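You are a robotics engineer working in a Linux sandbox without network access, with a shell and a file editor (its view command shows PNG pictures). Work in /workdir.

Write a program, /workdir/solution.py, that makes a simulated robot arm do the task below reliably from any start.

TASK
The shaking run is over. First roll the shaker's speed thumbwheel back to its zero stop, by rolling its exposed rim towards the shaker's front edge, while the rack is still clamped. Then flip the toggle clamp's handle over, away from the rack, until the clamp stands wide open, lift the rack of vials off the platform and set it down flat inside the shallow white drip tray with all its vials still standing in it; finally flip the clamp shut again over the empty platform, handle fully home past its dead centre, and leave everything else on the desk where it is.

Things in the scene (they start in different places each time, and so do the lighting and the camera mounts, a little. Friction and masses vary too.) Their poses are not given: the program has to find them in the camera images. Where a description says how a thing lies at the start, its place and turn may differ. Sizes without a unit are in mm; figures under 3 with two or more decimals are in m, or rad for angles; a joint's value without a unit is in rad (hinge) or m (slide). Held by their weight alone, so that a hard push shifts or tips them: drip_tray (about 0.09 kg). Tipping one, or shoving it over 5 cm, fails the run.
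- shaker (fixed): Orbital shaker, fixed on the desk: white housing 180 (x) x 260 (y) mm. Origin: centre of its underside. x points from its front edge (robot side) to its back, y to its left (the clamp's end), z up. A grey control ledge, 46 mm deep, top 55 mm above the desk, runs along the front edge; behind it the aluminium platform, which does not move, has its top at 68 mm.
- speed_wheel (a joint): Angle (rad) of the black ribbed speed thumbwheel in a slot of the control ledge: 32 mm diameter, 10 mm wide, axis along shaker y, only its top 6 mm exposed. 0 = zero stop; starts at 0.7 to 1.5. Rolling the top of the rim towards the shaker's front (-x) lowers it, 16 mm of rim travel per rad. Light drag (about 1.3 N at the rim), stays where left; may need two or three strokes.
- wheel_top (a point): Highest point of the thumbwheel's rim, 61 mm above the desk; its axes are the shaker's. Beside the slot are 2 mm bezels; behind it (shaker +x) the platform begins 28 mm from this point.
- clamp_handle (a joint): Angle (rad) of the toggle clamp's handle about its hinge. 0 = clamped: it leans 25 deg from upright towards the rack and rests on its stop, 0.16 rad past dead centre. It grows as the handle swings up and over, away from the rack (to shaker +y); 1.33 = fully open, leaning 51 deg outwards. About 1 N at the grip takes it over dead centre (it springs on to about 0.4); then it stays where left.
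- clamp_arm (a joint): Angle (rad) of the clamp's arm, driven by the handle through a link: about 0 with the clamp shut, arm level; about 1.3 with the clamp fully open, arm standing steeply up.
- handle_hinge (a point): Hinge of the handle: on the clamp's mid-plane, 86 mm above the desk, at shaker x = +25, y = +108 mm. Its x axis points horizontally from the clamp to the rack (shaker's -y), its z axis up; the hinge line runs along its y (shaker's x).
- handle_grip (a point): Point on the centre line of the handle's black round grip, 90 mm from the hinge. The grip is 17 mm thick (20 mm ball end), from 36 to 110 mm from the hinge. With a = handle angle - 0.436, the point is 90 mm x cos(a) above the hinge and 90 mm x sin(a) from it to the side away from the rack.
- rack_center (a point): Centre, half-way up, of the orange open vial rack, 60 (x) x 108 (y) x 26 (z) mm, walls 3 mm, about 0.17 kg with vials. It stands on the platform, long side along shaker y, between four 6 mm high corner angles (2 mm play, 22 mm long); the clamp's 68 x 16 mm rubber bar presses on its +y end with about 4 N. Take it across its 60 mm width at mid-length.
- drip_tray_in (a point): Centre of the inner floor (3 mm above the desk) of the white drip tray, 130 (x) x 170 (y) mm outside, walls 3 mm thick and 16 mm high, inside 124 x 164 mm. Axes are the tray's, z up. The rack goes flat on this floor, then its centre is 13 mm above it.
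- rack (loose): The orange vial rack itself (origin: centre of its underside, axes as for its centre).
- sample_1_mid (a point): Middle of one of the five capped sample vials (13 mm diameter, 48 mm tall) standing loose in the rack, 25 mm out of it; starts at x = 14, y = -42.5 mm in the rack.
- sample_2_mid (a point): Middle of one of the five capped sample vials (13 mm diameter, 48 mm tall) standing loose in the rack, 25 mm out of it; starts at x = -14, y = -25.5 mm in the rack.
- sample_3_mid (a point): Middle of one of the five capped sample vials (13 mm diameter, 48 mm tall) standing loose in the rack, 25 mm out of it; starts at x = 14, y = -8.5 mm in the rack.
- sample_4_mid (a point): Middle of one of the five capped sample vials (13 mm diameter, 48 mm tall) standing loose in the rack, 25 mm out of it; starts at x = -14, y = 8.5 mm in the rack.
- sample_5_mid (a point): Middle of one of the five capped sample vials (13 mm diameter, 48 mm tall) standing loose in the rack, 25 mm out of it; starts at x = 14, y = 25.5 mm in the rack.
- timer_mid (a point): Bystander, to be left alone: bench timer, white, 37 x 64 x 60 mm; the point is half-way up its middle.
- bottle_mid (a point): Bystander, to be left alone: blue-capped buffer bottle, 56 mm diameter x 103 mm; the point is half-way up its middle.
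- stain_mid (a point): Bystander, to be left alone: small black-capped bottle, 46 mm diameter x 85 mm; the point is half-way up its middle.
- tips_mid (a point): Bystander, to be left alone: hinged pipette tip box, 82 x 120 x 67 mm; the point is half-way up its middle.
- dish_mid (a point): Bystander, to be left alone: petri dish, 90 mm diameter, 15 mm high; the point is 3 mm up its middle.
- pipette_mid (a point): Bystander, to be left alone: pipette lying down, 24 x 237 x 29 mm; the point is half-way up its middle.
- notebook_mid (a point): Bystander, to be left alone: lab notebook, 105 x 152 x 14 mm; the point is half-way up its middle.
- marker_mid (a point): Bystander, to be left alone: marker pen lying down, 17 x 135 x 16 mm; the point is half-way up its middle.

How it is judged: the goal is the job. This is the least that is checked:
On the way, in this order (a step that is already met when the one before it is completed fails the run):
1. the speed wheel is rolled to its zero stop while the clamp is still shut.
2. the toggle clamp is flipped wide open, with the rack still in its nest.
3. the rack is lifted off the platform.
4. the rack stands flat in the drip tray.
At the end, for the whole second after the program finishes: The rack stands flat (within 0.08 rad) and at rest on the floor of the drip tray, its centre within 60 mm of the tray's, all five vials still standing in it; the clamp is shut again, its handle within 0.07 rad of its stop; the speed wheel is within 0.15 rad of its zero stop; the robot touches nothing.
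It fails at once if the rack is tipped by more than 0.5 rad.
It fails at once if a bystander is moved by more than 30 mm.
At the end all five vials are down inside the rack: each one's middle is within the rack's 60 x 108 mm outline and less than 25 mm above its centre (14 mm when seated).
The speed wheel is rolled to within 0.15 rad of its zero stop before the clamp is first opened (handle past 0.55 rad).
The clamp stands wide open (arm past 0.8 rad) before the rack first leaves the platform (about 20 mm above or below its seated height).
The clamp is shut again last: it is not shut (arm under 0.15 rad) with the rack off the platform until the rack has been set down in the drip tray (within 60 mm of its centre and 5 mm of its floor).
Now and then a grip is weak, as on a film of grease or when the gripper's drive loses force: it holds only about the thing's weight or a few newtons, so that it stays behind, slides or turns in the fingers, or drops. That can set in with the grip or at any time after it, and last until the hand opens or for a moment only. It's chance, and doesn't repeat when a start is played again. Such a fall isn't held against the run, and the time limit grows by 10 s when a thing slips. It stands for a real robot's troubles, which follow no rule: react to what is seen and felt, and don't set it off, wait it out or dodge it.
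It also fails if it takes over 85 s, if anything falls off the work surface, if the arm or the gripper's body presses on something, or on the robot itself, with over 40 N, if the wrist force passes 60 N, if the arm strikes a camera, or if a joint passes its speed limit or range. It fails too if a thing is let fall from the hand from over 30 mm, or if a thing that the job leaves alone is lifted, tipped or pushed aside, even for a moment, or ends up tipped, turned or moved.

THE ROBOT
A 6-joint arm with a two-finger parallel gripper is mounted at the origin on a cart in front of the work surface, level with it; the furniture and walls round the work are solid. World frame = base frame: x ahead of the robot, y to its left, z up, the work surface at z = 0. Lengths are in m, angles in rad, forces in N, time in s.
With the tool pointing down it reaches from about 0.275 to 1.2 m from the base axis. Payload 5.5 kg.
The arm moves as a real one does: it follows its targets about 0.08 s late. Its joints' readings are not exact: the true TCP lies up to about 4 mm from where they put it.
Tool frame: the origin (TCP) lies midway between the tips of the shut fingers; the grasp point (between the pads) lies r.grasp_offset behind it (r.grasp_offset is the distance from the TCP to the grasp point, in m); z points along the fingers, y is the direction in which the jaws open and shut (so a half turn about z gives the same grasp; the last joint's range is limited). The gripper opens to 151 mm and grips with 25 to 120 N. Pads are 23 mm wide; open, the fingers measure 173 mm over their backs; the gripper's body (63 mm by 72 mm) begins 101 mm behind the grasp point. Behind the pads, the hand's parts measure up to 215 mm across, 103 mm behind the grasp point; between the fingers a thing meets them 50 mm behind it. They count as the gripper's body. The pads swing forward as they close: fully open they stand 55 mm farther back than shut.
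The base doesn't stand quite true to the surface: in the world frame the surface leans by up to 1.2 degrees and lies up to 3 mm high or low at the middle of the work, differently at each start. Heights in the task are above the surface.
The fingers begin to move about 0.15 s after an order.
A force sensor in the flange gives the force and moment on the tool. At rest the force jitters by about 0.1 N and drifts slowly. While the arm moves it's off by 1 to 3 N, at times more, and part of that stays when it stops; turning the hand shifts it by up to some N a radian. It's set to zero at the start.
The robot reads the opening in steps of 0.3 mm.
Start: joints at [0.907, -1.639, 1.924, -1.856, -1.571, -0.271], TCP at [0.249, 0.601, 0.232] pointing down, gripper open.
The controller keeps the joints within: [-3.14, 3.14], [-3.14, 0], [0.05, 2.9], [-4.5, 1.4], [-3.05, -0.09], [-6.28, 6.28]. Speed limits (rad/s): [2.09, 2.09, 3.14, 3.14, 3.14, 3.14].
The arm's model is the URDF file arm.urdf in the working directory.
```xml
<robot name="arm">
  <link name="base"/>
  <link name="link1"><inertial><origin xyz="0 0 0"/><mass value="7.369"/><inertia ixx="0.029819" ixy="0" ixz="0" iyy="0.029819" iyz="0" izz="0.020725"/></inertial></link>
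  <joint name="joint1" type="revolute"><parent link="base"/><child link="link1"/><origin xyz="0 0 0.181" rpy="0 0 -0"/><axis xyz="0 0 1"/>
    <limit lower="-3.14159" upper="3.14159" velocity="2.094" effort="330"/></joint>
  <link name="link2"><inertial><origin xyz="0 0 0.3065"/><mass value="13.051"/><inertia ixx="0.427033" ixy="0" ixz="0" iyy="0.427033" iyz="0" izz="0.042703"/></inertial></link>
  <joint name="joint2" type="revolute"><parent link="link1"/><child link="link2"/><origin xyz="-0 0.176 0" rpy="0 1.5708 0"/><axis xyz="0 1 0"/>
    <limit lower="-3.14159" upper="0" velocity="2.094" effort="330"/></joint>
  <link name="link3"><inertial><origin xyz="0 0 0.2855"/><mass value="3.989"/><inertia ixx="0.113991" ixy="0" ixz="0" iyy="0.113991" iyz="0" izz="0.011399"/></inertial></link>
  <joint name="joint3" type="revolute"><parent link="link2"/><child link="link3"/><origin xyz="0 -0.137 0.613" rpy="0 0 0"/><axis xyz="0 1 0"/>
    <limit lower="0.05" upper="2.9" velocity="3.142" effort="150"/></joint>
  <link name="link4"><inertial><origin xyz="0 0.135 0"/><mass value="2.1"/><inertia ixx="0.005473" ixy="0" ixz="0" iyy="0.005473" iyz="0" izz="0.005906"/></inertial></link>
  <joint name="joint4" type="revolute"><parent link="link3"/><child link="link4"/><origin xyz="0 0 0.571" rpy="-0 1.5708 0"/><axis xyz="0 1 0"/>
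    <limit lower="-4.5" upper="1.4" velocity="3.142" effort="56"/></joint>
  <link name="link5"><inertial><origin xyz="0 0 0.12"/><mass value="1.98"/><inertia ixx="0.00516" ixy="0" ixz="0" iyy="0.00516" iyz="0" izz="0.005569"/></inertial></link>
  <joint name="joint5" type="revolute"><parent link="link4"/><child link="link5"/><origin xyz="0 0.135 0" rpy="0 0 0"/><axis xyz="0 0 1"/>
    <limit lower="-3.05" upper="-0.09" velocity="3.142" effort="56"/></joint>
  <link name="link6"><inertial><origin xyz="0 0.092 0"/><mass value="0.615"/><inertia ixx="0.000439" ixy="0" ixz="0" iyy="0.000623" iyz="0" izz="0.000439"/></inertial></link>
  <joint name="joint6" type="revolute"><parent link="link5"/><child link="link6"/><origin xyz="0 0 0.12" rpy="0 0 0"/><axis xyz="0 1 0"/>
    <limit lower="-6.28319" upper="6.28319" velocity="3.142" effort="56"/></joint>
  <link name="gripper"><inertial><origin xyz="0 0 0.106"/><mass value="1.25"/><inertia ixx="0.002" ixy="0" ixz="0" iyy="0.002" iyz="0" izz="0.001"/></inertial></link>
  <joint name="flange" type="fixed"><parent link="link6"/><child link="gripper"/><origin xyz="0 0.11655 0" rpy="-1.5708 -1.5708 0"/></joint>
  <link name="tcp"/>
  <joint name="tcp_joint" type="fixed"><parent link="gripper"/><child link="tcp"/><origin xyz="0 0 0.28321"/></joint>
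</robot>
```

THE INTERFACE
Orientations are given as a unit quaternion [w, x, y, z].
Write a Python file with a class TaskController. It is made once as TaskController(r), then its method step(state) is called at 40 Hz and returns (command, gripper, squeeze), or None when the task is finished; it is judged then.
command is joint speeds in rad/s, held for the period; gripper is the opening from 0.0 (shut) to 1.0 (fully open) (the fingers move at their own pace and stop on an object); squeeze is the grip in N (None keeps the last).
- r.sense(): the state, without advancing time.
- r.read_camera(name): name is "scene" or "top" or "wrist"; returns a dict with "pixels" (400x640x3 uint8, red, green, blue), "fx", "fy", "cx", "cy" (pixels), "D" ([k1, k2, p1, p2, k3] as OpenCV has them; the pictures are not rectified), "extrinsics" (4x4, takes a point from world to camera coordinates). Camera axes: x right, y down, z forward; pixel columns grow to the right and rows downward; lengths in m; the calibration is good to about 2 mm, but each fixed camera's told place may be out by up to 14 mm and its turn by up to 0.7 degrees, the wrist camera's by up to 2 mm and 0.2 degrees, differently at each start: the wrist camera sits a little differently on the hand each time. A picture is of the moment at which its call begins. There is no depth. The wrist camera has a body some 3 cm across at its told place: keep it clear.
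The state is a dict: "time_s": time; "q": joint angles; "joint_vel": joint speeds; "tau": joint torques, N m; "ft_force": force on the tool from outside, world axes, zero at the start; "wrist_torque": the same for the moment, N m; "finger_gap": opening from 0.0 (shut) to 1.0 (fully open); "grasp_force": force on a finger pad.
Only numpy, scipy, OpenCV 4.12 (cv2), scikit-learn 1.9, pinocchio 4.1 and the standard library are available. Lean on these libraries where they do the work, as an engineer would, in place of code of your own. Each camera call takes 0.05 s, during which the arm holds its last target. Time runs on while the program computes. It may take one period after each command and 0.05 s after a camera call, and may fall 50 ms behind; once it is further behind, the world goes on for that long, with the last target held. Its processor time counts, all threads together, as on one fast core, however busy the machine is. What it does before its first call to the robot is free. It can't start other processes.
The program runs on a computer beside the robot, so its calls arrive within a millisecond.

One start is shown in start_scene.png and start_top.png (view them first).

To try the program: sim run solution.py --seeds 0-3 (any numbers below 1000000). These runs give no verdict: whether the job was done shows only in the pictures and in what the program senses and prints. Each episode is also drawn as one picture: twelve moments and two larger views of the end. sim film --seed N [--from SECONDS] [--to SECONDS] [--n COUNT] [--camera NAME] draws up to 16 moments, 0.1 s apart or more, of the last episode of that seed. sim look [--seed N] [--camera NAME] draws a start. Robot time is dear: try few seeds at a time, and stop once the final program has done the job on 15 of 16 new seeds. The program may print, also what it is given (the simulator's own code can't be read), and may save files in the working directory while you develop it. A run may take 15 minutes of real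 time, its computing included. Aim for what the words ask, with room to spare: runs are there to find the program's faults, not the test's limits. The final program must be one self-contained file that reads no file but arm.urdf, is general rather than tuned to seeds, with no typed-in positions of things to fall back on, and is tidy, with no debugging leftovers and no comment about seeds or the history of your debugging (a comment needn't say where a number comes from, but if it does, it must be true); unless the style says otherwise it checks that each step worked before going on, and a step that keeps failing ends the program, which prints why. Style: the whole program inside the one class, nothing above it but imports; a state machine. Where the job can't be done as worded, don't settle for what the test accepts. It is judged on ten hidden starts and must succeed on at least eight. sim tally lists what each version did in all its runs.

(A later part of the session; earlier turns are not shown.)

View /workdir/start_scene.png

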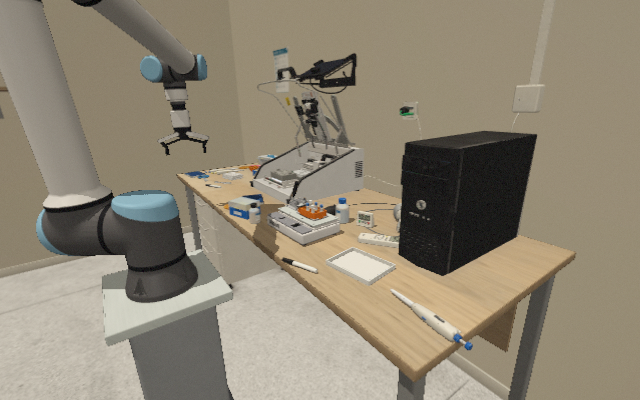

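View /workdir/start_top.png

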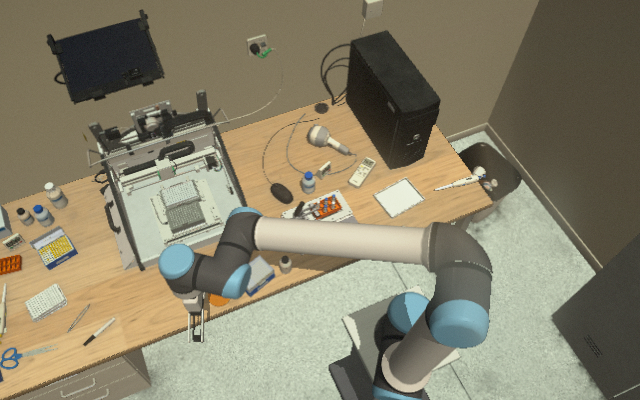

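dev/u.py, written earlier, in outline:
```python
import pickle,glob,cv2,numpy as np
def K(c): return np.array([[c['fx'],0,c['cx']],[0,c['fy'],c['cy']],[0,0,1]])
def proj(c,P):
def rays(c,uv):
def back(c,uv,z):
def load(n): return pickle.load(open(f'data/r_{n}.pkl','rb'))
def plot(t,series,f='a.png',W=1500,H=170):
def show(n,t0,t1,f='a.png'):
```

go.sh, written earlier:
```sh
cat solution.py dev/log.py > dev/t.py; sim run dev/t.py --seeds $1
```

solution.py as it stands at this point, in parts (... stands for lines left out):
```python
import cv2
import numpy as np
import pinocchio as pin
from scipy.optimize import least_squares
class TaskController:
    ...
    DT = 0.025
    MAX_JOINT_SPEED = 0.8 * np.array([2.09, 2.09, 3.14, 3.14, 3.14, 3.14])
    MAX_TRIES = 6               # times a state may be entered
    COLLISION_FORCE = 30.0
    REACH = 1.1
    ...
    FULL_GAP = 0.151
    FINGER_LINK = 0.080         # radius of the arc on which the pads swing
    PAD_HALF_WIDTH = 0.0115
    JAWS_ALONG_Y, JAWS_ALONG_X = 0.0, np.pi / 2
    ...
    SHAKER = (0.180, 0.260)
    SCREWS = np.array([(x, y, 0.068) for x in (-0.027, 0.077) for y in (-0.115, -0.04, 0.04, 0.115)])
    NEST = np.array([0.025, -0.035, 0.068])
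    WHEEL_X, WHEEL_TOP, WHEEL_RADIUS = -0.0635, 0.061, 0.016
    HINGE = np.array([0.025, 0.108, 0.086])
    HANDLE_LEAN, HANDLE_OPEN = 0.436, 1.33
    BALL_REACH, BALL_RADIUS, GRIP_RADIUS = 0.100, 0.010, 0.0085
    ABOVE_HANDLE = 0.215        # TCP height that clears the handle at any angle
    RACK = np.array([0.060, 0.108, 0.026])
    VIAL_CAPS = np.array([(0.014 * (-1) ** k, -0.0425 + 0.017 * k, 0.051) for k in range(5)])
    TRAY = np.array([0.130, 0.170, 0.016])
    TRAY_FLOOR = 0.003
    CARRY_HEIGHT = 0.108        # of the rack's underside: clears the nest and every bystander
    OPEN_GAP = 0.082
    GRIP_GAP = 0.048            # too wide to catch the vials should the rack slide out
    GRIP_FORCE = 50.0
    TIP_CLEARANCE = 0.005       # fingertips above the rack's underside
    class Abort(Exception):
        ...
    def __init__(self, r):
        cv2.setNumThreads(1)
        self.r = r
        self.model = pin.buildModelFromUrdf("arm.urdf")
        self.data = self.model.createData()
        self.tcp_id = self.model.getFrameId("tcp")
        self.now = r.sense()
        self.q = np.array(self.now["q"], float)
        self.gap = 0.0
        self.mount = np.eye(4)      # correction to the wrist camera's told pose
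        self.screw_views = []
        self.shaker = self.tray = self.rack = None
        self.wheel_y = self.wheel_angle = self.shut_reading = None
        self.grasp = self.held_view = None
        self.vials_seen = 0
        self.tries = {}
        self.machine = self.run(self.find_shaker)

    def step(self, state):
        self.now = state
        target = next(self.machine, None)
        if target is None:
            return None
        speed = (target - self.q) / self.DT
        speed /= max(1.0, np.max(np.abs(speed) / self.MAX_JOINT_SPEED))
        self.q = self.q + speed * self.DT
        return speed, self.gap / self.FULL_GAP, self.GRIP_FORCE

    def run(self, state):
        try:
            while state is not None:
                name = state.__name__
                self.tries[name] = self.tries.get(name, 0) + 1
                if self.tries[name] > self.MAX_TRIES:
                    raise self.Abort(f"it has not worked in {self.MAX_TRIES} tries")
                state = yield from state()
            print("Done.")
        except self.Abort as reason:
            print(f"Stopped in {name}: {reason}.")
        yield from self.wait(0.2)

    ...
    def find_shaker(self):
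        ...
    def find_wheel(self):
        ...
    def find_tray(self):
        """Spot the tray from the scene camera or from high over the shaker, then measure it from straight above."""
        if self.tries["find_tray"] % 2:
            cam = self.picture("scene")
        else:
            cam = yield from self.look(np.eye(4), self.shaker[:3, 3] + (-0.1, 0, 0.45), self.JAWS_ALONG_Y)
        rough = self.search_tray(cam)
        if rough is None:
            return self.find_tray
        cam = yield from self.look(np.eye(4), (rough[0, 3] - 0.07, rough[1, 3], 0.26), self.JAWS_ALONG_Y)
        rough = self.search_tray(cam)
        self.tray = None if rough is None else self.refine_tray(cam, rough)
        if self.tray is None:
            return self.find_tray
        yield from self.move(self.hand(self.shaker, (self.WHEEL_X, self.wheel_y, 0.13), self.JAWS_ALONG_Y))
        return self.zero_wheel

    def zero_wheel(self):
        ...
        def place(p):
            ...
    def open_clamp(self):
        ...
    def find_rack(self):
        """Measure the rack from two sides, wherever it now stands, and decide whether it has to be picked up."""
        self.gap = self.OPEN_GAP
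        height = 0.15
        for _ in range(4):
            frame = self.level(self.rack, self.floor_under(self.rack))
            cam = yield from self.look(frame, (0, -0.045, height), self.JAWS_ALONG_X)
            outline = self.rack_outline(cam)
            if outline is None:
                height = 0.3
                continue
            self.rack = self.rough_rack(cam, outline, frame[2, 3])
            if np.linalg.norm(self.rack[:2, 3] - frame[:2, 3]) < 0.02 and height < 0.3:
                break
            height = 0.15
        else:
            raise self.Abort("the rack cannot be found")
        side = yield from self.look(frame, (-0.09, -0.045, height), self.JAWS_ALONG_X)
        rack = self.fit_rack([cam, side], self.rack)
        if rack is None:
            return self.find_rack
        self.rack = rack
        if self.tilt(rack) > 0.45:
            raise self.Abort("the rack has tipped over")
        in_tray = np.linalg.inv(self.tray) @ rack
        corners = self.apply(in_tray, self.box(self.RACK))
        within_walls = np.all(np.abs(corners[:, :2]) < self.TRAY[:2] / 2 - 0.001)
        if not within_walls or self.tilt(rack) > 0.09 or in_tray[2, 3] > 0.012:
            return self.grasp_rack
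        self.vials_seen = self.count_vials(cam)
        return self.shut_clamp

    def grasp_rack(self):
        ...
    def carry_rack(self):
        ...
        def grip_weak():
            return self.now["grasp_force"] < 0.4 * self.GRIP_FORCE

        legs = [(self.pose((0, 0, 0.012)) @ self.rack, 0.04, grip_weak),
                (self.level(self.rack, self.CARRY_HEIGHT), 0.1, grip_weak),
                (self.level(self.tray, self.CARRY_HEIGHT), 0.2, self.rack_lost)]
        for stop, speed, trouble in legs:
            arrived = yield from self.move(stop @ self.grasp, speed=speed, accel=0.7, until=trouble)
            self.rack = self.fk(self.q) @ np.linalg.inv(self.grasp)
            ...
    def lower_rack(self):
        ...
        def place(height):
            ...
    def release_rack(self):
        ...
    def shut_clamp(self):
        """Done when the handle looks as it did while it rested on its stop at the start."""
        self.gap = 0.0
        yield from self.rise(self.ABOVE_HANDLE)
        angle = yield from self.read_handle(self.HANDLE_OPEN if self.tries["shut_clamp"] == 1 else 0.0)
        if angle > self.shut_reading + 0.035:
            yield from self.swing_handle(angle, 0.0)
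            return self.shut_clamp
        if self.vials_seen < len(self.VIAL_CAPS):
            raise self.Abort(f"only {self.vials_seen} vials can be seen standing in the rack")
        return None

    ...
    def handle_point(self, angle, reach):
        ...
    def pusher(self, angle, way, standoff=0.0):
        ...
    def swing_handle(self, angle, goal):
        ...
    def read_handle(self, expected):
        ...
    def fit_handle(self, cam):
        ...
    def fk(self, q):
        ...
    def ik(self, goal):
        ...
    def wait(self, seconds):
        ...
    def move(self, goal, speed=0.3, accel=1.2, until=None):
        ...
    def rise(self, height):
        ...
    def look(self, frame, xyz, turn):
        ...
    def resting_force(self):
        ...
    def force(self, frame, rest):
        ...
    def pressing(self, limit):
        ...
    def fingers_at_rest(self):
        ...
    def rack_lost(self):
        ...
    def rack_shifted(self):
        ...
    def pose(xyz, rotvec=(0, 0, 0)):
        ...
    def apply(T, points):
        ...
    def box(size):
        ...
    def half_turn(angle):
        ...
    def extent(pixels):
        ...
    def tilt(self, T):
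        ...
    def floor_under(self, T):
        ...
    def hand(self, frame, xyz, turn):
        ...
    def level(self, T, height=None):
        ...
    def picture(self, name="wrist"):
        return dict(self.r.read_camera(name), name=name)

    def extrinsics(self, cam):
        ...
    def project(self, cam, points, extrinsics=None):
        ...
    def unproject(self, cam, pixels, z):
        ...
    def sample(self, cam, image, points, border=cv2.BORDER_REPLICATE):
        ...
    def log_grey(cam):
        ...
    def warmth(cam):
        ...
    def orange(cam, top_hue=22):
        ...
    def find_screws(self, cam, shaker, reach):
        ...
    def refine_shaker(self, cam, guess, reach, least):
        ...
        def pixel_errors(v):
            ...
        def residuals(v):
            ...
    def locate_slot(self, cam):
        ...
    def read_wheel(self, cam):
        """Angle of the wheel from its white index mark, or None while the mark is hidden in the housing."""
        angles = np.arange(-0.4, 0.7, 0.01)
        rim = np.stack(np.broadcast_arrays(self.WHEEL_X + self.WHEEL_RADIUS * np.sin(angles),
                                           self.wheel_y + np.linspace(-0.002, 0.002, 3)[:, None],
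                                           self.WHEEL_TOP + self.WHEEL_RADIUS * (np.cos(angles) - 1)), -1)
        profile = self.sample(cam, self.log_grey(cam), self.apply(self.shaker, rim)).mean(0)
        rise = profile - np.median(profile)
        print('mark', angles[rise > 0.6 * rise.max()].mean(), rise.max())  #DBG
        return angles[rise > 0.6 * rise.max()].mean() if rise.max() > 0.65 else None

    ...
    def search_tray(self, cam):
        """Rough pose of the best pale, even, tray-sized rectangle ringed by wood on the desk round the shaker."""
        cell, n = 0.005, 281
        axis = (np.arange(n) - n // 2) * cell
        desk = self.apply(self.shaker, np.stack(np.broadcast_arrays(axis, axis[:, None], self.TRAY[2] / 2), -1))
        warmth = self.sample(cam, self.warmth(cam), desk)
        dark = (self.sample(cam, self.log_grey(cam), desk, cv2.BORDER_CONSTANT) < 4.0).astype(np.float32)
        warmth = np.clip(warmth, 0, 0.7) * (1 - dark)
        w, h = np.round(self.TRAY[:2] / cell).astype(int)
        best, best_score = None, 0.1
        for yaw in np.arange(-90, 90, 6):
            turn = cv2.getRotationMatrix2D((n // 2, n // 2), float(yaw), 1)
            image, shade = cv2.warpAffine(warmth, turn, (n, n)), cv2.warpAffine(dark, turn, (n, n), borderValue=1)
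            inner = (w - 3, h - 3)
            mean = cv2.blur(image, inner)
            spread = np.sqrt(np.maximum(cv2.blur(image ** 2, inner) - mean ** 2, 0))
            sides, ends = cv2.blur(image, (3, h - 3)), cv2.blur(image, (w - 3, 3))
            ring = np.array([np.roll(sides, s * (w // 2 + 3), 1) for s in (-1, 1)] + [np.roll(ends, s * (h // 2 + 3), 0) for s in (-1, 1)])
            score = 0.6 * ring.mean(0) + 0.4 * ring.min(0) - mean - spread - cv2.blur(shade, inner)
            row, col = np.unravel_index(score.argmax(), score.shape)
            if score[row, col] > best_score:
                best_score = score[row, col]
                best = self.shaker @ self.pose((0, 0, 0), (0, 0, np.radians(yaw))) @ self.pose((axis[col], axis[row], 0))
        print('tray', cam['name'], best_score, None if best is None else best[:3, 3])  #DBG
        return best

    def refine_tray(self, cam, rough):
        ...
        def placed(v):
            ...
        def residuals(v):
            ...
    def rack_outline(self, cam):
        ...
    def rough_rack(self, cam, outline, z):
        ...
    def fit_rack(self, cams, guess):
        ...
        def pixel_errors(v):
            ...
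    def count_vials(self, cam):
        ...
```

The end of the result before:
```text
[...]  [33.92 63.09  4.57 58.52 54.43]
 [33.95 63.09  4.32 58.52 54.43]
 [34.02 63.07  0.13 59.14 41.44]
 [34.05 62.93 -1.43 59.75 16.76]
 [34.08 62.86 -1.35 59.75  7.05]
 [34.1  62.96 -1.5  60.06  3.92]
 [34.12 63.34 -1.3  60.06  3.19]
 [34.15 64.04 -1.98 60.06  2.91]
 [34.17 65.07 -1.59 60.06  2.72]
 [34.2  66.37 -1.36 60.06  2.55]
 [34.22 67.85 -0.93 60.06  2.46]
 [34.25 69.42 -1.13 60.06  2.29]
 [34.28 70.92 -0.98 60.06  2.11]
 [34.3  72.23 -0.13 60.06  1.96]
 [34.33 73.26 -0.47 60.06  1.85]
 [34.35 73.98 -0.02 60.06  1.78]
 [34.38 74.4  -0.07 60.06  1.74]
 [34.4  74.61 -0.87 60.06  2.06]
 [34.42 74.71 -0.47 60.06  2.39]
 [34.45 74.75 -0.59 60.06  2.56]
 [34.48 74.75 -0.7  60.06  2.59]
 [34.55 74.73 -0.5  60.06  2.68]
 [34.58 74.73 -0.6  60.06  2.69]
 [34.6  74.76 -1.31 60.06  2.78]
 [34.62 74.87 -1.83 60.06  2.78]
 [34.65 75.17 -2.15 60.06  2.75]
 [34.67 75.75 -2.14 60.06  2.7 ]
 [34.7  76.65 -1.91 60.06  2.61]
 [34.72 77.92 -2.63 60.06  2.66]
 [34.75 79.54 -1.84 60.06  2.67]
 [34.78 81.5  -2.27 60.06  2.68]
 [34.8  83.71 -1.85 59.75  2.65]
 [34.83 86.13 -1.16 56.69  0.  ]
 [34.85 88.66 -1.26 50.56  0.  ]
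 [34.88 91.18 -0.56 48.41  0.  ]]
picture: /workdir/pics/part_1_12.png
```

```bash
cd /workdir; python - <<'E'
s=open('solution.py').read()
def between(a,b,new):
    global s
    i=s.index(a);j=s.index(b,i);s=s[:i]+new+s[j:]
def rep(a,b):
    global s
    assert a in s,a
    s=s.replace(a,b)
between('        """Spot the tray from the scene','        rough = self.search_tray(cam)','''        """Spot the tray from high over the shaker (or from the scene camera), then measure it from straight above."""
        if self.tries["find_tray"] % 2:
            cam = yield from self.look(np.eye(4), self.shaker[:3, 3] + (-0.05, 0, 0.5), self.JAWS_ALONG_Y)
        else:
            cam = self.picture("scene")
''')
between("        legs = [","            self.rack = self.fk(self.q) @ np.linalg.inv(self.grasp)",'''        def turn_back():
            """Once under way, the tray is the nearest safe place for a rack that is still in the hand."""
            gone = np.linalg.norm(self.fk(self.q)[:2, 3] - self.rack[:2, 3])
            return self.rack_lost() or (grip_weak() and gone < 0.025)

        legs = [(self.pose((0, 0, 0.012)) @ self.rack, 0.04, 0.7, grip_weak),
                (self.level(self.rack, self.CARRY_HEIGHT), 0.1, 0.7, grip_weak),
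                (self.level(self.tray, self.CARRY_HEIGHT), 0.28, 1.2, turn_back)]
        for stop, speed, accel, trouble in legs:
            arrived = yield from self.move(stop @ self.grasp, speed, accel, until=trouble)
''')
rep("""            raise self.Abort("the rack has tipped over")
""","""            raise self.Abort("the rack has tipped over")
        if max(self.count_vials(cam), self.count_vials(side)) < len(self.VIAL_CAPS):
            raise self.Abort("not all the vials stand in the rack")
""")
rep("        self.vials_seen = self.count_vials(cam)\n","")
rep("        self.vials_seen = 0\n","")
between("        if self.vials_seen <","        return None\n\n    # ---",'''        offset = np.linalg.norm((np.linalg.inv(self.tray) @ self.rack)[:2, 3])
        print(f"Done: wheel at {self.wheel_angle:.2f} rad, rack {1000 * offset:.0f} mm from the tray's centre, "
              f"handle {angle - self.shut_reading:.2f} rad from its stop.")
''')
rep('            print("Done.")\n','')
open('solution.py','w').write(s)
E
cat > dev/v8.py <<'E'
from u import *
import re
exec(re.sub(r'.*#DBG\n',lambda m:m.group(0).split('; print')[0]+'\n' if '; print' in m.group(0) else '',open('solution.py').read()));s=TaskController.__new__(TaskController)
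rng=np.random.default_rng(0)
for n in(48277,57710,33810,60335,24884,41566,43059,42067,49124,44532,40062):
  D=load(n);P=D['pics'];s.shaker=D['shaker'];s.mount=D['mount'];s.tray=D['tray'];F=[c for c in P if c['state']=='find_rack'];o=[]
  for a,b in((F[0],F[1]),(F[-2],F[-1])):
    T=s.fit_rack([a,b],s.rough_rack(a,s.rack_outline(a),.068 if a is F[0] else 0));k=[]
    for i in range(30):
        s.rack=T@s.pose(rng.normal(0,1,3)*[.001,.001,.003],rng.normal(0,.03,3)*[1,1,.3]);k.append(max(s.count_vials(a),s.count_vials(b)))
    o.append(np.bincount(k,minlength=6))
  print(n,o)
E
python dev/v8.py; sh dev/go.sh 14-15
```

```text
48277 [array([ 0,  0,  0,  0,  0, 30]), array([ 0,  0,  0,  0,  0, 30])]
57710 [array([ 0,  0,  0,  0,  0, 30]), array([ 0,  0,  0,  0,  0, 30])]
33810 [array([ 0,  0,  0,  0,  0, 30]), array([ 0,  0,  0,  0,  0, 30])]
60335 [array([ 0,  0,  0,  0,  0, 30]), array([ 0,  0,  0,  0,  0, 30])]
24884 [array([ 0,  0,  0,  0,  0, 30]), array([ 0,  0,  0,  0,  0, 30])]
41566 [array([ 0,  0,  0,  0,  0, 30]), array([ 0,  0,  0,  0,  0, 30])]
43059 [array([ 0,  0,  0,  0,  0, 30]), array([ 0,  0,  0,  0,  0, 30])]
42067 [array([ 0,  0,  0,  0,  0, 30]), array([ 0,  0,  0,  0,  0, 30])]
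49124 [array([ 0,  0,  0,  0,  0, 30]), array([ 0,  0,  0,  0,  0, 30])]
44532 [array([ 0,  0,  0,  0,  0, 30]), array([ 0,  0,  0,  1, 28,  1])]
40062 [array([ 0,  0,  0,  0,  0, 30]), array([24,  3,  0,  3,  0,  0])]
seed 14: ran (53.08 s)
  peaks (forces smoothed over 0.04 s; joint_speed as a share of its limit): {'wrist_N': 13.14, 'joint_speed': 0.67}
  printed:
    shaker [ 0.4818  0.1073  0.0008 -0.0103 -0.0017 -0.1094 -0.      0.     -0.     -0.0003  0.0001  0.    ] 6 0.06388157153142633
    shaker [ 0.4835  0.1083  0.0004 -0.0102 -0.0063 -0.1092 -0.0009  0.0005  0.0002 -0.0013 -0.001  -0.0002] 7 0.055916509454273906
    slot -0.05499999999999994 0.34387994
    tray wrist 0.28885275 [ 0.4438 -0.3333  0.0048]
    tray wrist 0.3055287 [ 0.4449 -0.3284  0.0047]
    tray fit [ 0.4505 -0.3262  0.0047] [0.005  0.0033 0.0251 0.0002] [0.0002 0.0003]
    mark 3.3306690738754696e-16 0.8209586
    mark 3.3306690738754696e-16 0.8187766
    handle 8.326672684688674e-17 0.5107028
    swing end 1.345514911895864
    handle 1.3150000000000013 0.50803226
    rack [ 0.0255 -0.0349  0.0661] [-0.0209  0.4002  0.0661] [-0.0189 -0.0054  0.0045  0.3516] 0.22056429378085662
    shift 0.0256640816956843
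    shift 0.2019376673578187
    shift 0.33342627460961044
    rack [ 0.0147 -0.4349  0.0018] [0.0001 0.0007 0.0018] [ 0.0039 -0.0085 -0.0012  0.879 ] 0.1894462698184645
    handle 1.3150000000000013 0.50594604
    swing end -0.0030238147934903946
    handle 0.005000000000000088 0.5035446
    Done: wheel at 0.00 rad, rack 1 mm from the tray's centre, handle 0.01 rad from its stop.
    data/r_44967.pkl find_shaker@0.0 find_wheel@2.2 find_tray@4.2 zero_wheel@9.2 zero_wheel@13.7 open_clamp@18.5 open_clamp@26.3 find_rack@27.1 grasp_rack@29.4 carry_rack@32.4 lower_rack@35.1 release_rack@38.4 find_rack@39.5 shut_clamp@41.4 shut_clamp@50.5
seed 15: ran (53.45 s)
  peaks (forces smoothed over 0.04 s; joint_speed as a share of its limit): {'wrist_N': 13.44, 'joint_speed': 0.62}
  printed:
    shaker [ 0.5058  0.0889 -0.0002  0.0037 -0.     -0.1128 -0.     -0.     -0.      0.0002  0.      0.    ] 8 0.058921990961868786
    shaker [ 0.5094  0.0905 -0.0001  0.0093  0.0031 -0.1117 -0.0023  0.0003  0.0001 -0.0018 -0.0032 -0.0006] 8 0.07135587739984572
    slot -0.05449999999999994 0.5107112
    tray wrist 0.4661591 [ 0.4565 -0.3242 -0.0039]
    tray wrist 0.4357715 [ 0.4593 -0.3214 -0.0039]
    tray fit [ 0.4578 -0.3198 -0.0038] [-0.0013  0.0017 -0.0358 -0.0002] [0.0002 0.0002]
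    mark 0.04000000000000037 1.2000923
    mark 0.04000000000000037 1.2060542
    handle 0.015000000000000097 0.5610833
    swing end 1.3365238147934886
    handle 1.3200000000000012 0.57496965
    rack [ 0.0257 -0.0349  0.0681] [0.0961 0.3675 0.0681] [-0.026  -0.0254 -0.0051  0.5638] 0.32530474912337465
    shift 0.08009140703101675
    shift 0.26575362729772845
    shift 0.43189777887497294
    rack [-0.0057 -0.4125  0.0032] [0.     0.001  0.0032] [-0.0126 -0.0241 -0.0079  1.0783] 0.28147375055013973
    handle 1.3150000000000013 0.56909305
    swing end -0.004773814793490394
    handle -0.009999999999999926 0.56349474
    Done: wheel at 0.04 rad, rack 1 mm from the tray's centre, handle -0.03 rad from its stop.
    data/r_35647.pkl find_shaker@0.0 find_wheel@2.4 find_tray@4.4 zero_wheel@9.3 zero_wheel@14.0 open_clamp@18.9 open_clamp@26.6 find_rack@27.4 grasp_rack@29.7 carry_rack@32.6 lower_rack@35.3 release_rack@38.8 find_rack@39.8 shut_clamp@41.8 shut_clamp@50.9
seed 14 drawn, picture: /workdir/pics/film_16_14.png
seed 15 drawn, picture: /workdir/pics/film_16_15.png
2 run
```

```bash
cd /workdir; python -c "
from dev.u import *
sheet(44967,0,54,'a.png',4,.75)"; cat > dev/v9.py <<'E'
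from u import *
src=open('solution.py').read().replace("None, 0.1\n","None, -1\n");exec(src);s=TaskController.__new__(TaskController)
for n in(44967,35647):
  D=load(n);P=D['pics'];s.shaker=D['shaker'];s.mount=D['mount'];c=dict([c for c in P if c['state']=='find_tray'][0])
  s.search_tray(c);im=c['pixels'].copy();B=s.project(c,s.apply(D['tray'],s.box(s.TRAY*1.6)))
  cv2.fillConvexPoly(im,cv2.convexHull(B.astype('i4')),(0,0,0));c['pixels']=im;print('   false:',end='');s.search_tray(c)
  for c in P:
    if c['name']=='wrist':
      h=cv2.cvtColor(c['pixels'],cv2.COLOR_RGB2HSV);m=cv2.inRange(h,(2,125,50),(13,255,255))>0
      print(c['state'],m.sum(),np.percentile(h[m][:,1],[10,50]) if m.any() else '')
E
python dev/v9.py
```

View /workdir/a.png

```text
tray wrist 0.29017907 [ 0.4438 -0.3333  0.0028]
   false:tray wrist 0.22058807 [ 0.4888  0.1833 -0.0024]
find_shaker 2355 [157. 178.]
find_wheel 5472 [164. 196.]
find_tray 1624 [157.3 182. ]
find_tray 1 [139. 139.]
zero_wheel 12962 [171. 203.]
zero_wheel 12963 [171. 203.]
open_clamp 2444 [150. 182.]
open_clamp 527 [150.6 182. ]
find_rack 5362 [169. 187.]
find_rack 5259 [160. 186.]
grasp_rack 10862 [188. 204.]
carry_rack 10846 [188. 205.]
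carry_rack 10803 [188. 205.]
carry_rack 10739 [170. 196.]
find_rack 5133 [153. 179.]
find_rack 5045 [152. 173.]
shut_clamp 0 
shut_clamp 13 [127. 136.]
tray wrist 0.4722011 [ 0.4548 -0.3268 -0.0068]
   false:tray wrist 0.28998524 [ 0.5127  0.1656 -0.0023]
find_shaker 2548 [148. 181.]
find_wheel 4477 [158. 189.]
find_tray 1199 [160. 188.]
find_tray 874 [141. 149.]
zero_wheel 8864 [165. 198.]
zero_wheel 8863 [165. 198.]
open_clamp 2145 [143. 177.]
open_clamp 586 [143. 172.]
find_rack 5389 [162. 196.]
find_rack 3771 [143. 188.]
grasp_rack 10847 [173. 202.]
carry_rack 10826 [173. 202.]
carry_rack 10818 [177. 204.]
carry_rack 10448 [167. 198.]
find_rack 4929 [154. 187.]
find_rack 3834 [149. 190.]
shut_clamp 7 [126.8 143. ]
shut_clamp 14 [130.2 143. ]
```

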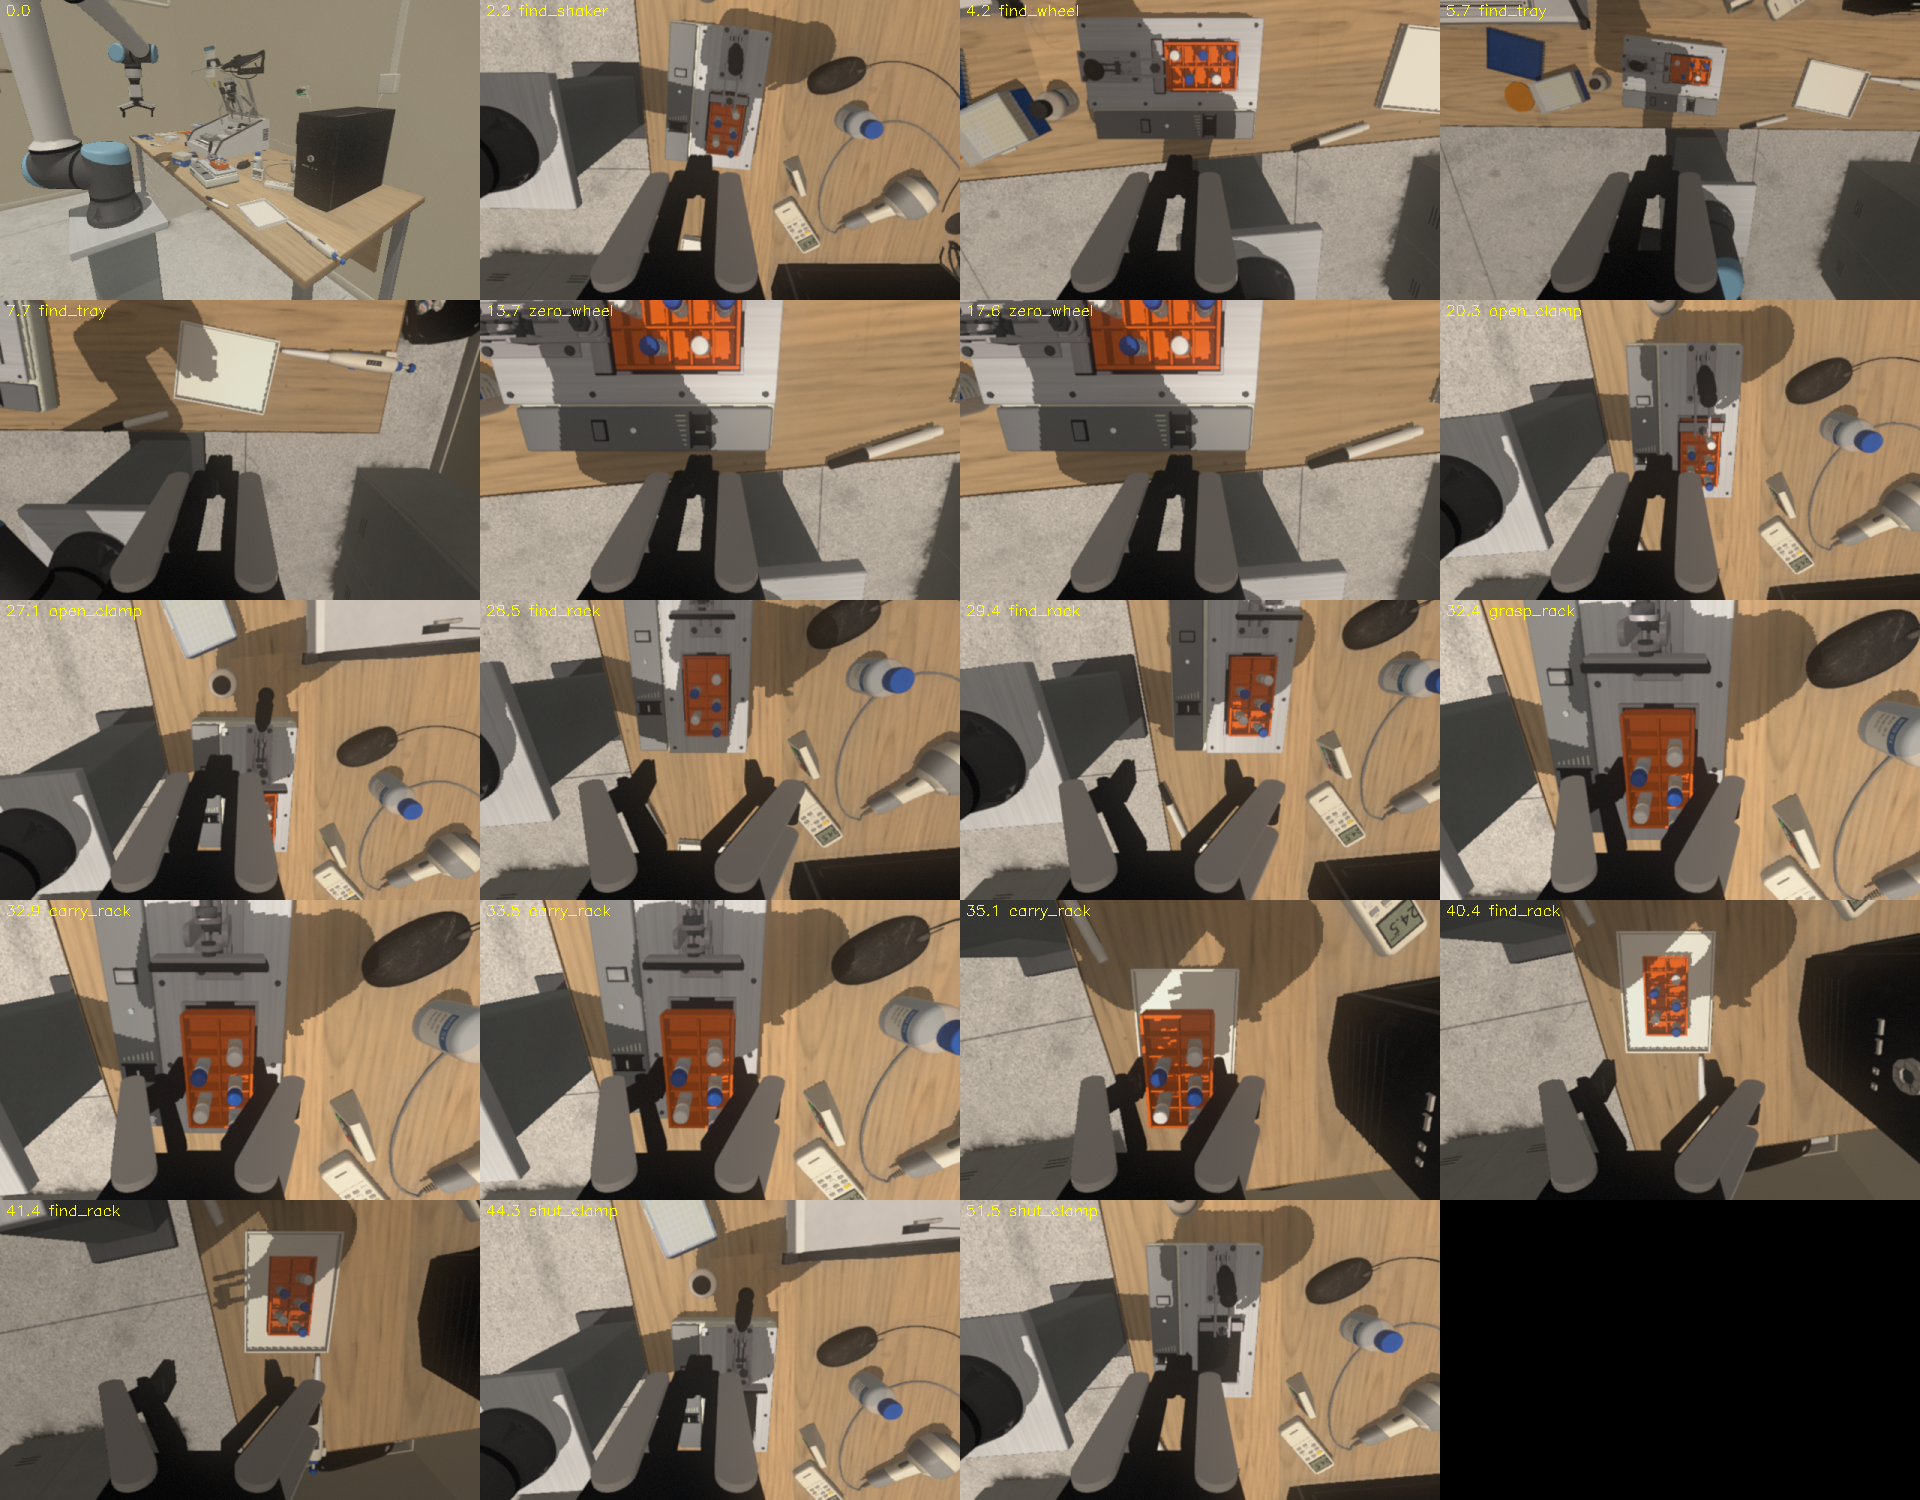

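```bash
cd /workdir; python - <<'E'
s=open('solution.py').read()
def rep(a,b):
    global s
    assert a in s,a
    s=s.replace(a,b)
rep('''        return dict(self.r.read_camera(name), name=name)
''','''        """A camera's picture and calibration, with the haze taken off by making its darkest part black."""
        cam = dict(self.r.read_camera(name), name=name)
        haze = max(np.percentile(cam["pixels"][::4, ::4].mean(2), 1) - 5, 0)
        cam["pixels"] = np.clip((cam["pixels"] - np.float32(haze)) * (255 / (255 - haze)), 0, 255).astype(np.uint8)
        return cam
''')
rep('''        dark = (self.sample(cam, self.log_grey(cam), desk, cv2.BORDER_CONSTANT) < 4.0).astype(np.float32)
        warmth = np.clip(warmth, 0, 0.7) * (1 - dark)
''','''        dark = self.sample(cam, self.log_grey(cam), desk, cv2.BORDER_CONSTANT) < 3.8
        on_shaker = (np.abs(axis) < self.SHAKER[0] / 2) & (np.abs(axis[:, None]) < self.SHAKER[1] / 2)
        barred = (dark | on_shaker).astype(np.float32)
        warmth = np.clip(warmth, 0, 0.7) * (1 - barred)
''')
rep("image, shade = cv2.warpAffine(warmth, turn, (n, n)), cv2.warpAffine(dark, turn, (n, n), borderValue=1)","image, penalty = cv2.warpAffine(warmth, turn, (n, n)), cv2.warpAffine(barred, turn, (n, n), borderValue=1)")
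rep("cv2.blur(shade, inner)","cv2.blur(penalty, inner)")
rep("if rise.max() > 0.65 else","if rise.max() > 0.6 else")
open('solution.py','w').write(s)
E
cat > dev/v10.py <<'E'
from u import *
import io,contextlib,re
src=open('solution.py').read().replace("None, 0.1\n","None, -1\n");exec(src);s=TaskController.__new__(TaskController)
class R:
    def read_camera(s,n):return s.c
s.r=R()
def fix(c):
    s.r.c=c;return s.picture(c['name'])
for n in(44967,35647,48277,57710,33810,60335,24884,41566,43059,42067,49124,44532,40062):
  D=load(n);P=[fix(c) for c in D['pics']];s.shaker=D['shaker'];s.mount=D['mount'];s.tray=D['tray'];s.wheel_y=D['wheel_y'];s.screw_views=[]
  b=io.StringIO();G=lambda k:[c for c in P if c['state']==k]
  with contextlib.redirect_stdout(b):
    o=s.rack_outline(P[0]);print('scene',(s.unproject(P[0],o.mean(0),.081)[0]-s.apply(s.shaker,s.NEST))[:2].round(2),int((s.orange(P[0],12)>0).sum()))
    for c in G('find_shaker')+G('find_wheel'):print('scr',len(s.find_screws(c,s.shaker,.006)))
    s.locate_slot(G('find_wheel')[-1])
    for c in G('find_tray'):
      T=s.search_tray(c);print('err',np.linalg.norm(T[:2,3]-s.tray[:2,3]).round(3))
      if c is G('find_tray')[0]:
        im=c['pixels'].copy();B=s.project(c,s.apply(D['tray'],s.box(s.TRAY*1.6)));cv2.fillConvexPoly(im,cv2.convexHull(B.astype('i4')),(0,0,0));print('false');s.search_tray(dict(c,pixels=im))
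    s.refine_tray(c,T)
    for c in G('zero_wheel')[-1:]:s.read_wheel(c)
    for c in G('open_clamp')+G('shut_clamp'):s.fit_handle(c)
    F=G('find_rack')
    for a,c in((F[0],F[1]),(F[-2],F[-1])):s.rack=s.fit_rack([a,c],s.rough_rack(a,s.rack_outline(a),.068 if a is F[0] else 0));print(s.count_vials(a))
    for c in P:
      if c['state']=='grasp_rack':h=s.rack_outline(c)
      if c['state']=='carry_rack':print(np.abs(s.extent(h)-s.extent(s.rack_outline(c))).mean().round(1))
  print(n,re.sub(r'(\.\d{3})\d+',r'\1',b.getvalue()).replace('\n',' | '),'\n')
E
python dev/v10.py
```

```text
44967 scene [-0.    0.02] 183 | scr 6 | scr 7 | slot -0.054 0.389 | tray wrist 0.302 [ 0.443 -0.333  0.002] | err 0.01 | false | tray wrist 0.220 [ 0.534  0.533 -0.005] | tray wrist 0.319 [ 0.444 -0.328  0.002] | err 0.006 | tray fit [ 0.450 -0.326  0.002] [0.004 0.003 0.026  0.000] [0.000 0.000] | mark -0.034 0.932 | handle 8.326e-17 0.533 | handle 1.320 0.557 | handle 1.315 0.561 | handle 0.010 0.528 | rack [ 0.025 -0.034  0.066] [-0.020  0.400  0.066] [-0.018 -0.004  0.006  0.346] 0.217 | 5 | rack [ 0.014 -0.434  0.001] [0.000 0.000 0.001] [ 0.002  -0.009 -0.001  0.869] 0.206 | 5 | 0.0 | 0.2 | 0.4 |  

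35647 scene [-0.01 -0.01] 112 | scr 8 | scr 8 | slot -0.054 0.536 | tray wrist 0.475 [ 0.454 -0.326 -0.006] | err 0.008 | false | tray wrist 0.147 [0.265 0.755 0.003] | tray wrist 0.439 [ 0.459 -0.321 -0.006] | err 0.002 | tray fit [ 0.457 -0.319 -0.006] [-0.001  0.001 -0.035  0.000] [0.000 0.000] | mark -0.014 1.299 | handle 0.015 0.567 | handle 1.325 0.590 | handle 1.315 0.585 | handle -0.009 0.567 | rack [ 0.025 -0.034  0.068] [0.096 0.367 0.068] [-0.026 -0.028 -0.004  0.593] 0.337 | 5 | rack [-0.005 -0.412  0.003] [0.     0.001  0.003] [-0.012 -0.024 -0.007  1.078] 0.281 | 5 | 0.1 | 0.3 | 0.3 |  

48277 scene [0.02 0.04] 197 | scr 7 | scr 7 | scr 0 | slot -0.026 0.440 | tray wrist 0.464 [ 0.447 -0.331  0.004] | err 0.003 | false | tray wrist 0.077 [ 0.252 -0.004   0.007] | tray fit [ 0.447 -0.333  0.004] [ 0.000 -0.002 -0.080  0.000] [0.000 0.000] | mark -0.029 1.616 | handle 0.025 0.631 | handle 1.310 0.591 | handle 1.320 0.625 | handle 0.025 0.612 | rack [ 0.025 -0.034  0.066] [0.065 0.384 0.066] [-0.016 -0.004 -0.004  0.376] 0.256 | 5 | rack [-0.069 -0.412   0.003] [0.000 0.000 0.003] [-0.000 -0.042  -0.004  0.953] 0.258 | 5 | 0.1 | 0.4 | 0.5 |  

57710 scene [0.   0.03] 132 | scr 7 | scr 7 | scr 0 | slot -0.025 0.881 | tray wrist 0.457 [ 0.460 -0.255  0.004] | err 0.003 | false | tray wrist 0.086 [0.256 0.062 0.004] | tray fit [ 0.462 -0.257  0.004] [ 0.001 -0.001  0.002  0.000] [0.000 0.000] | mark -0.024 1.158 | handle 0.010 0.525 | handle 1.320 0.569 | handle 1.320 0.571 | handle 0.005 0.525 | rack [ 0.026 -0.034  0.067] [0.059 0.292 0.067] [-0.018 -0.026 -0.004   0.722] 0.334 | 5 | rack [-0.033  -0.326  0.002] [0.000 0.000 0.002] [-0.024 -0.021 -0.002  0.952] 0.293 | 5 | 0.4 | 0.6 | 0.7 |  

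33810 scene [0.02 0.02] 240 | scr 8 | scr 7 | scr 0 | slot -0.031 0.066 | tray wrist 0.357 [ 0.468 -0.326  0.001] | err 0.004 | false | tray wrist 0.048 [ 0.251 -0.529  0.004] | tray fit [ 0.465 -0.324  0.001] [-0.003  0.002  -0.030  0.000] [0.000 0.000] | mark 3.330e-16 1.421 | handle 0.010 0.602 | handle 1.300 0.623 | handle 1.320 0.636 | handle 0.005 0.614 | rack [ 0.025 -0.035   0.064] [0.045 0.269 0.064] [-0.017 -0.010 -0.000  0.271] 0.248 | 5 | rack [-0.028 -0.302  0.000] [-0.000  0.000  0.000] [ 0.000  0.003 -0.008  0.907] 0.205 | 5 | 0.1 | 0.3 | 0.4 |  

60335 scene [-0.03 -0.03] 155 | scr 6 | scr 8 | scr 0 | slot 0.111 0.074 | tray wrist 0.344 [ 0.474 -0.332  0.001] | err 0.003 | false | tray wrist 0.070 [ 0.252 -0.150 -0.001] | tray fit [ 0.472 -0.329  0.001] [-0.002  0.002  0.001  0.000] [0.000 0.000] | mark -0.014 1.846 | handle 0.020 0.603 | handle 1.325 0.661 | handle 1.305 0.627 | handle 0.020 0.595 | rack [ 0.025 -0.035   0.065] [0.059 0.440 0.065] [-0.009  -0.013 -0.000  0.215] 0.237 | 5 | rack [ 0.012 -0.478  0.001] [-0.000  0.000  0.001] [-0.008 -0.017 -0.004  1.181] 0.337 | 5 | 0.1 | 0.1 | 0.5 |  

24884 scene [ 0. -0.] 210 | scr 8 | scr 8 | scr 0 | slot 0.029 0.359 | tray wrist 0.425 [ 0.497 -0.221  0.002] | err 0.006 | false | tray wrist 0.124 [ 0.250 -0.371   0.005] | tray fit [ 0.494 -0.227  0.002] [-0.002  -0.006 -0.050  0.000] [0.000 0.000] | mark 0.005 1.256 | handle 0.020 0.607 | handle 1.300 0.627 | handle 1.310 0.612 | handle 0.005 0.602 | rack [ 0.026 -0.035  0.064] [0.024 0.313 0.064] [-0.012 -0.030  0.001   0.128] 0.236 | 5 | rack [-0.077 -0.332  0.001] [0.000 0.000 0.001] [-0.013  -0.014 -0.002  1.042] 0.224 | 5 | 0.2 | 0.9 | 0.7 |  

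41566 scene [-0.01 -0.01] 169 | scr 8 | scr 7 | scr 0 | slot -0.055 0.428 | tray wrist 0.409 [ 0.486 -0.331 -0.002] | err 0.006 | false | tray wrist 0.077 [ 0.251 -0.455 -0.004] | tray fit [ 0.481 -0.326 -0.002] [-0.004  0.004  0.023  0.000] [0.000 0.000] | mark -0.009 1.491 | handle 8.326e-17 0.585 | handle 1.305 0.634 | handle 1.315 0.634 | handle 0.015 0.599 | rack [ 0.025 -0.034  0.066] [0.068 0.422 0.066] [-0.022 -0.009 -0.003  0.523] 0.279 | 5 | rack [-0.077 -0.449  0.000] [-0.000  0.000  0.000] [-0.009 -0.018 -0.006  1.148] 0.281 | 5 | 0.2 | 0.4 | 0.3 |  

43059 scene [-0.02 -0.01] 156 | scr 8 | scr 8 | scr 1 | slot -0.063 0.553 | tray wrist 0.467 [ 0.513  -0.215 -0.003] | err 0.005 | false | tray wrist 0.107 [ 0.251  -0.351 -0.005] | tray fit [ 0.511 -0.210 -0.003] [-0.001  0.004  0.053  0.000] [0.000 0.000] | mark 0.020 1.584 | handle 0.030 0.597 | handle 1.325 0.631 | handle 1.330 0.636 | handle 0.025 0.625 | rack [ 0.025 -0.035   0.063] [0.047  0.296 0.063] [-0.027 -0.012  -0.003  0.313] 0.263 | 5 | rack [-0.036 -0.328 -0.001] [-0.000 -0.     -0.001] [-0.002  0.006  0.000  0.681] 0.209 | 5 | 0.1 | 0.7 | 0.6 |  

42067 scene [-0.    0.01] 201 | scr 8 | scr 8 | scr 0 | slot 0.051 0.255 | tray wrist 0.479 [ 0.479 -0.333  0.007] | err 0.002 | false | tray wrist 0.092 [0.259 0.057 0.007] | tray fit [ 0.479 -0.331  0.007] [ 0.000  0.001  0.005 -0.000] [0.000 0.000] | mark 0.020 1.463 | handle 8.326e-17 0.563 | handle 1.305 0.553 | handle 1.315 0.557 | handle -0.004 0.563 | rack [ 0.025 -0.034  0.066] [0.079 0.304 0.066] [-0.004  -0.013 -0.003  0.579] 0.341 | 5 | rack [ 0.013 -0.348   0.001 ] [0.000 0.000 0.001 ] [-0.013 -0.048 -0.001  1.213] 0.384 | 5 | 0.1 | 0.3 | 0.5 |  

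49124 scene [-0.02 -0.02] 154 | scr 6 | scr 0 | scr 8 | slot -0.053 0.970 | tray wrist 0.339 [ 0.437 -0.324 -0.005] | err 0.003 | false | tray wrist 0.052 [ 0.250 -0.521 -0.008] | tray fit [ 0.437 -0.323  -0.005] [-0.000  0.001  0.073  0.000] [0.000 0.000] | mark -0.004 1.474 | handle 0.010 0.627 | handle 1.295 0.608 | handle 1.295 0.603 | handle 1.445 0.303 | handle 0.010 0.608 | rack [ 0.025 -0.035   0.067] [0.049 0.318 0.064] [-0.026 -0.009 -0.003  0.418] 0.323 | 5 | rack [-0.098 -0.333  0.003] [ 0.000 -0.000 -0.000] [-0.022 -0.016 -0.006  1.249] 0.337 | 5 | 4.2 | 12.5 | 0.0 | 0.3 | 0.4 |  

44532 scene [-0.01 -0.01] 164 | scr 7 | scr 8 | scr 0 | slot -0.067 0.847 | tray wrist 0.417 [ 0.518  -0.286  0.005] | err 0.004 | false | tray wrist 0.070 [ 0.251 -0.438  0.005] | tray fit [ 0.514 -0.285  0.005] [-0.004  -0.000 -0.017  0.000] [0.000 0.000] | mark -0.009 1.407 | handle 0.010 0.605 | handle 1.315 0.638 | rack [ 0.026  -0.034  0.068] [0.029 0.280 0.068] [-0.019 -0.020  0.000  0.479] 0.231 | 5 | rack [-0.092  -0.290  0.008] [0.000 0.000 0.008] [-0.121 -0.040 -0.000  0.716] 0.308 | 4 | 0.1 | 0.4 | 0.2 | 0.2 | 1.6 | 0.3 | 0.3 | 0.2 | 0.1 | 0.3 | 0.2 | 0.1 | 0.1 | 0.1 |  

40062 scene [0.   0.01] 176 | scr 8 | scr 8 | scr 0 | slot -0.051 0.793 | tray wrist 0.341 [ 0.526 -0.333 -0.000] | err 0.002 | false | tray wrist 0.054 [ 0.253 -0.467  0.004] | tray fit [ 0.525 -0.332  -0.000] [-0.001  0.001 -0.002   0.000] [0.000 0.000] | mark -0.024 1.177 | handle 8.326e-17 0.548 | handle 1.300 0.593 | handle 1.315 0.596 | handle -0.014 0.564 | rack [ 0.025 -0.035  0.067] [-0.044  0.251  0.067] [-0.014  -0.008 -0.004  0.745] 0.243 | 5 | rack [ 0.043 -0.291  0.008] [ 0.000 -0.001  0.008] [-0.075 -0.004  0.005  0.889 ] 0.280 | 0 | 0.2 | 0.2 | 0.1 | 0.4 | 1.1 |
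```

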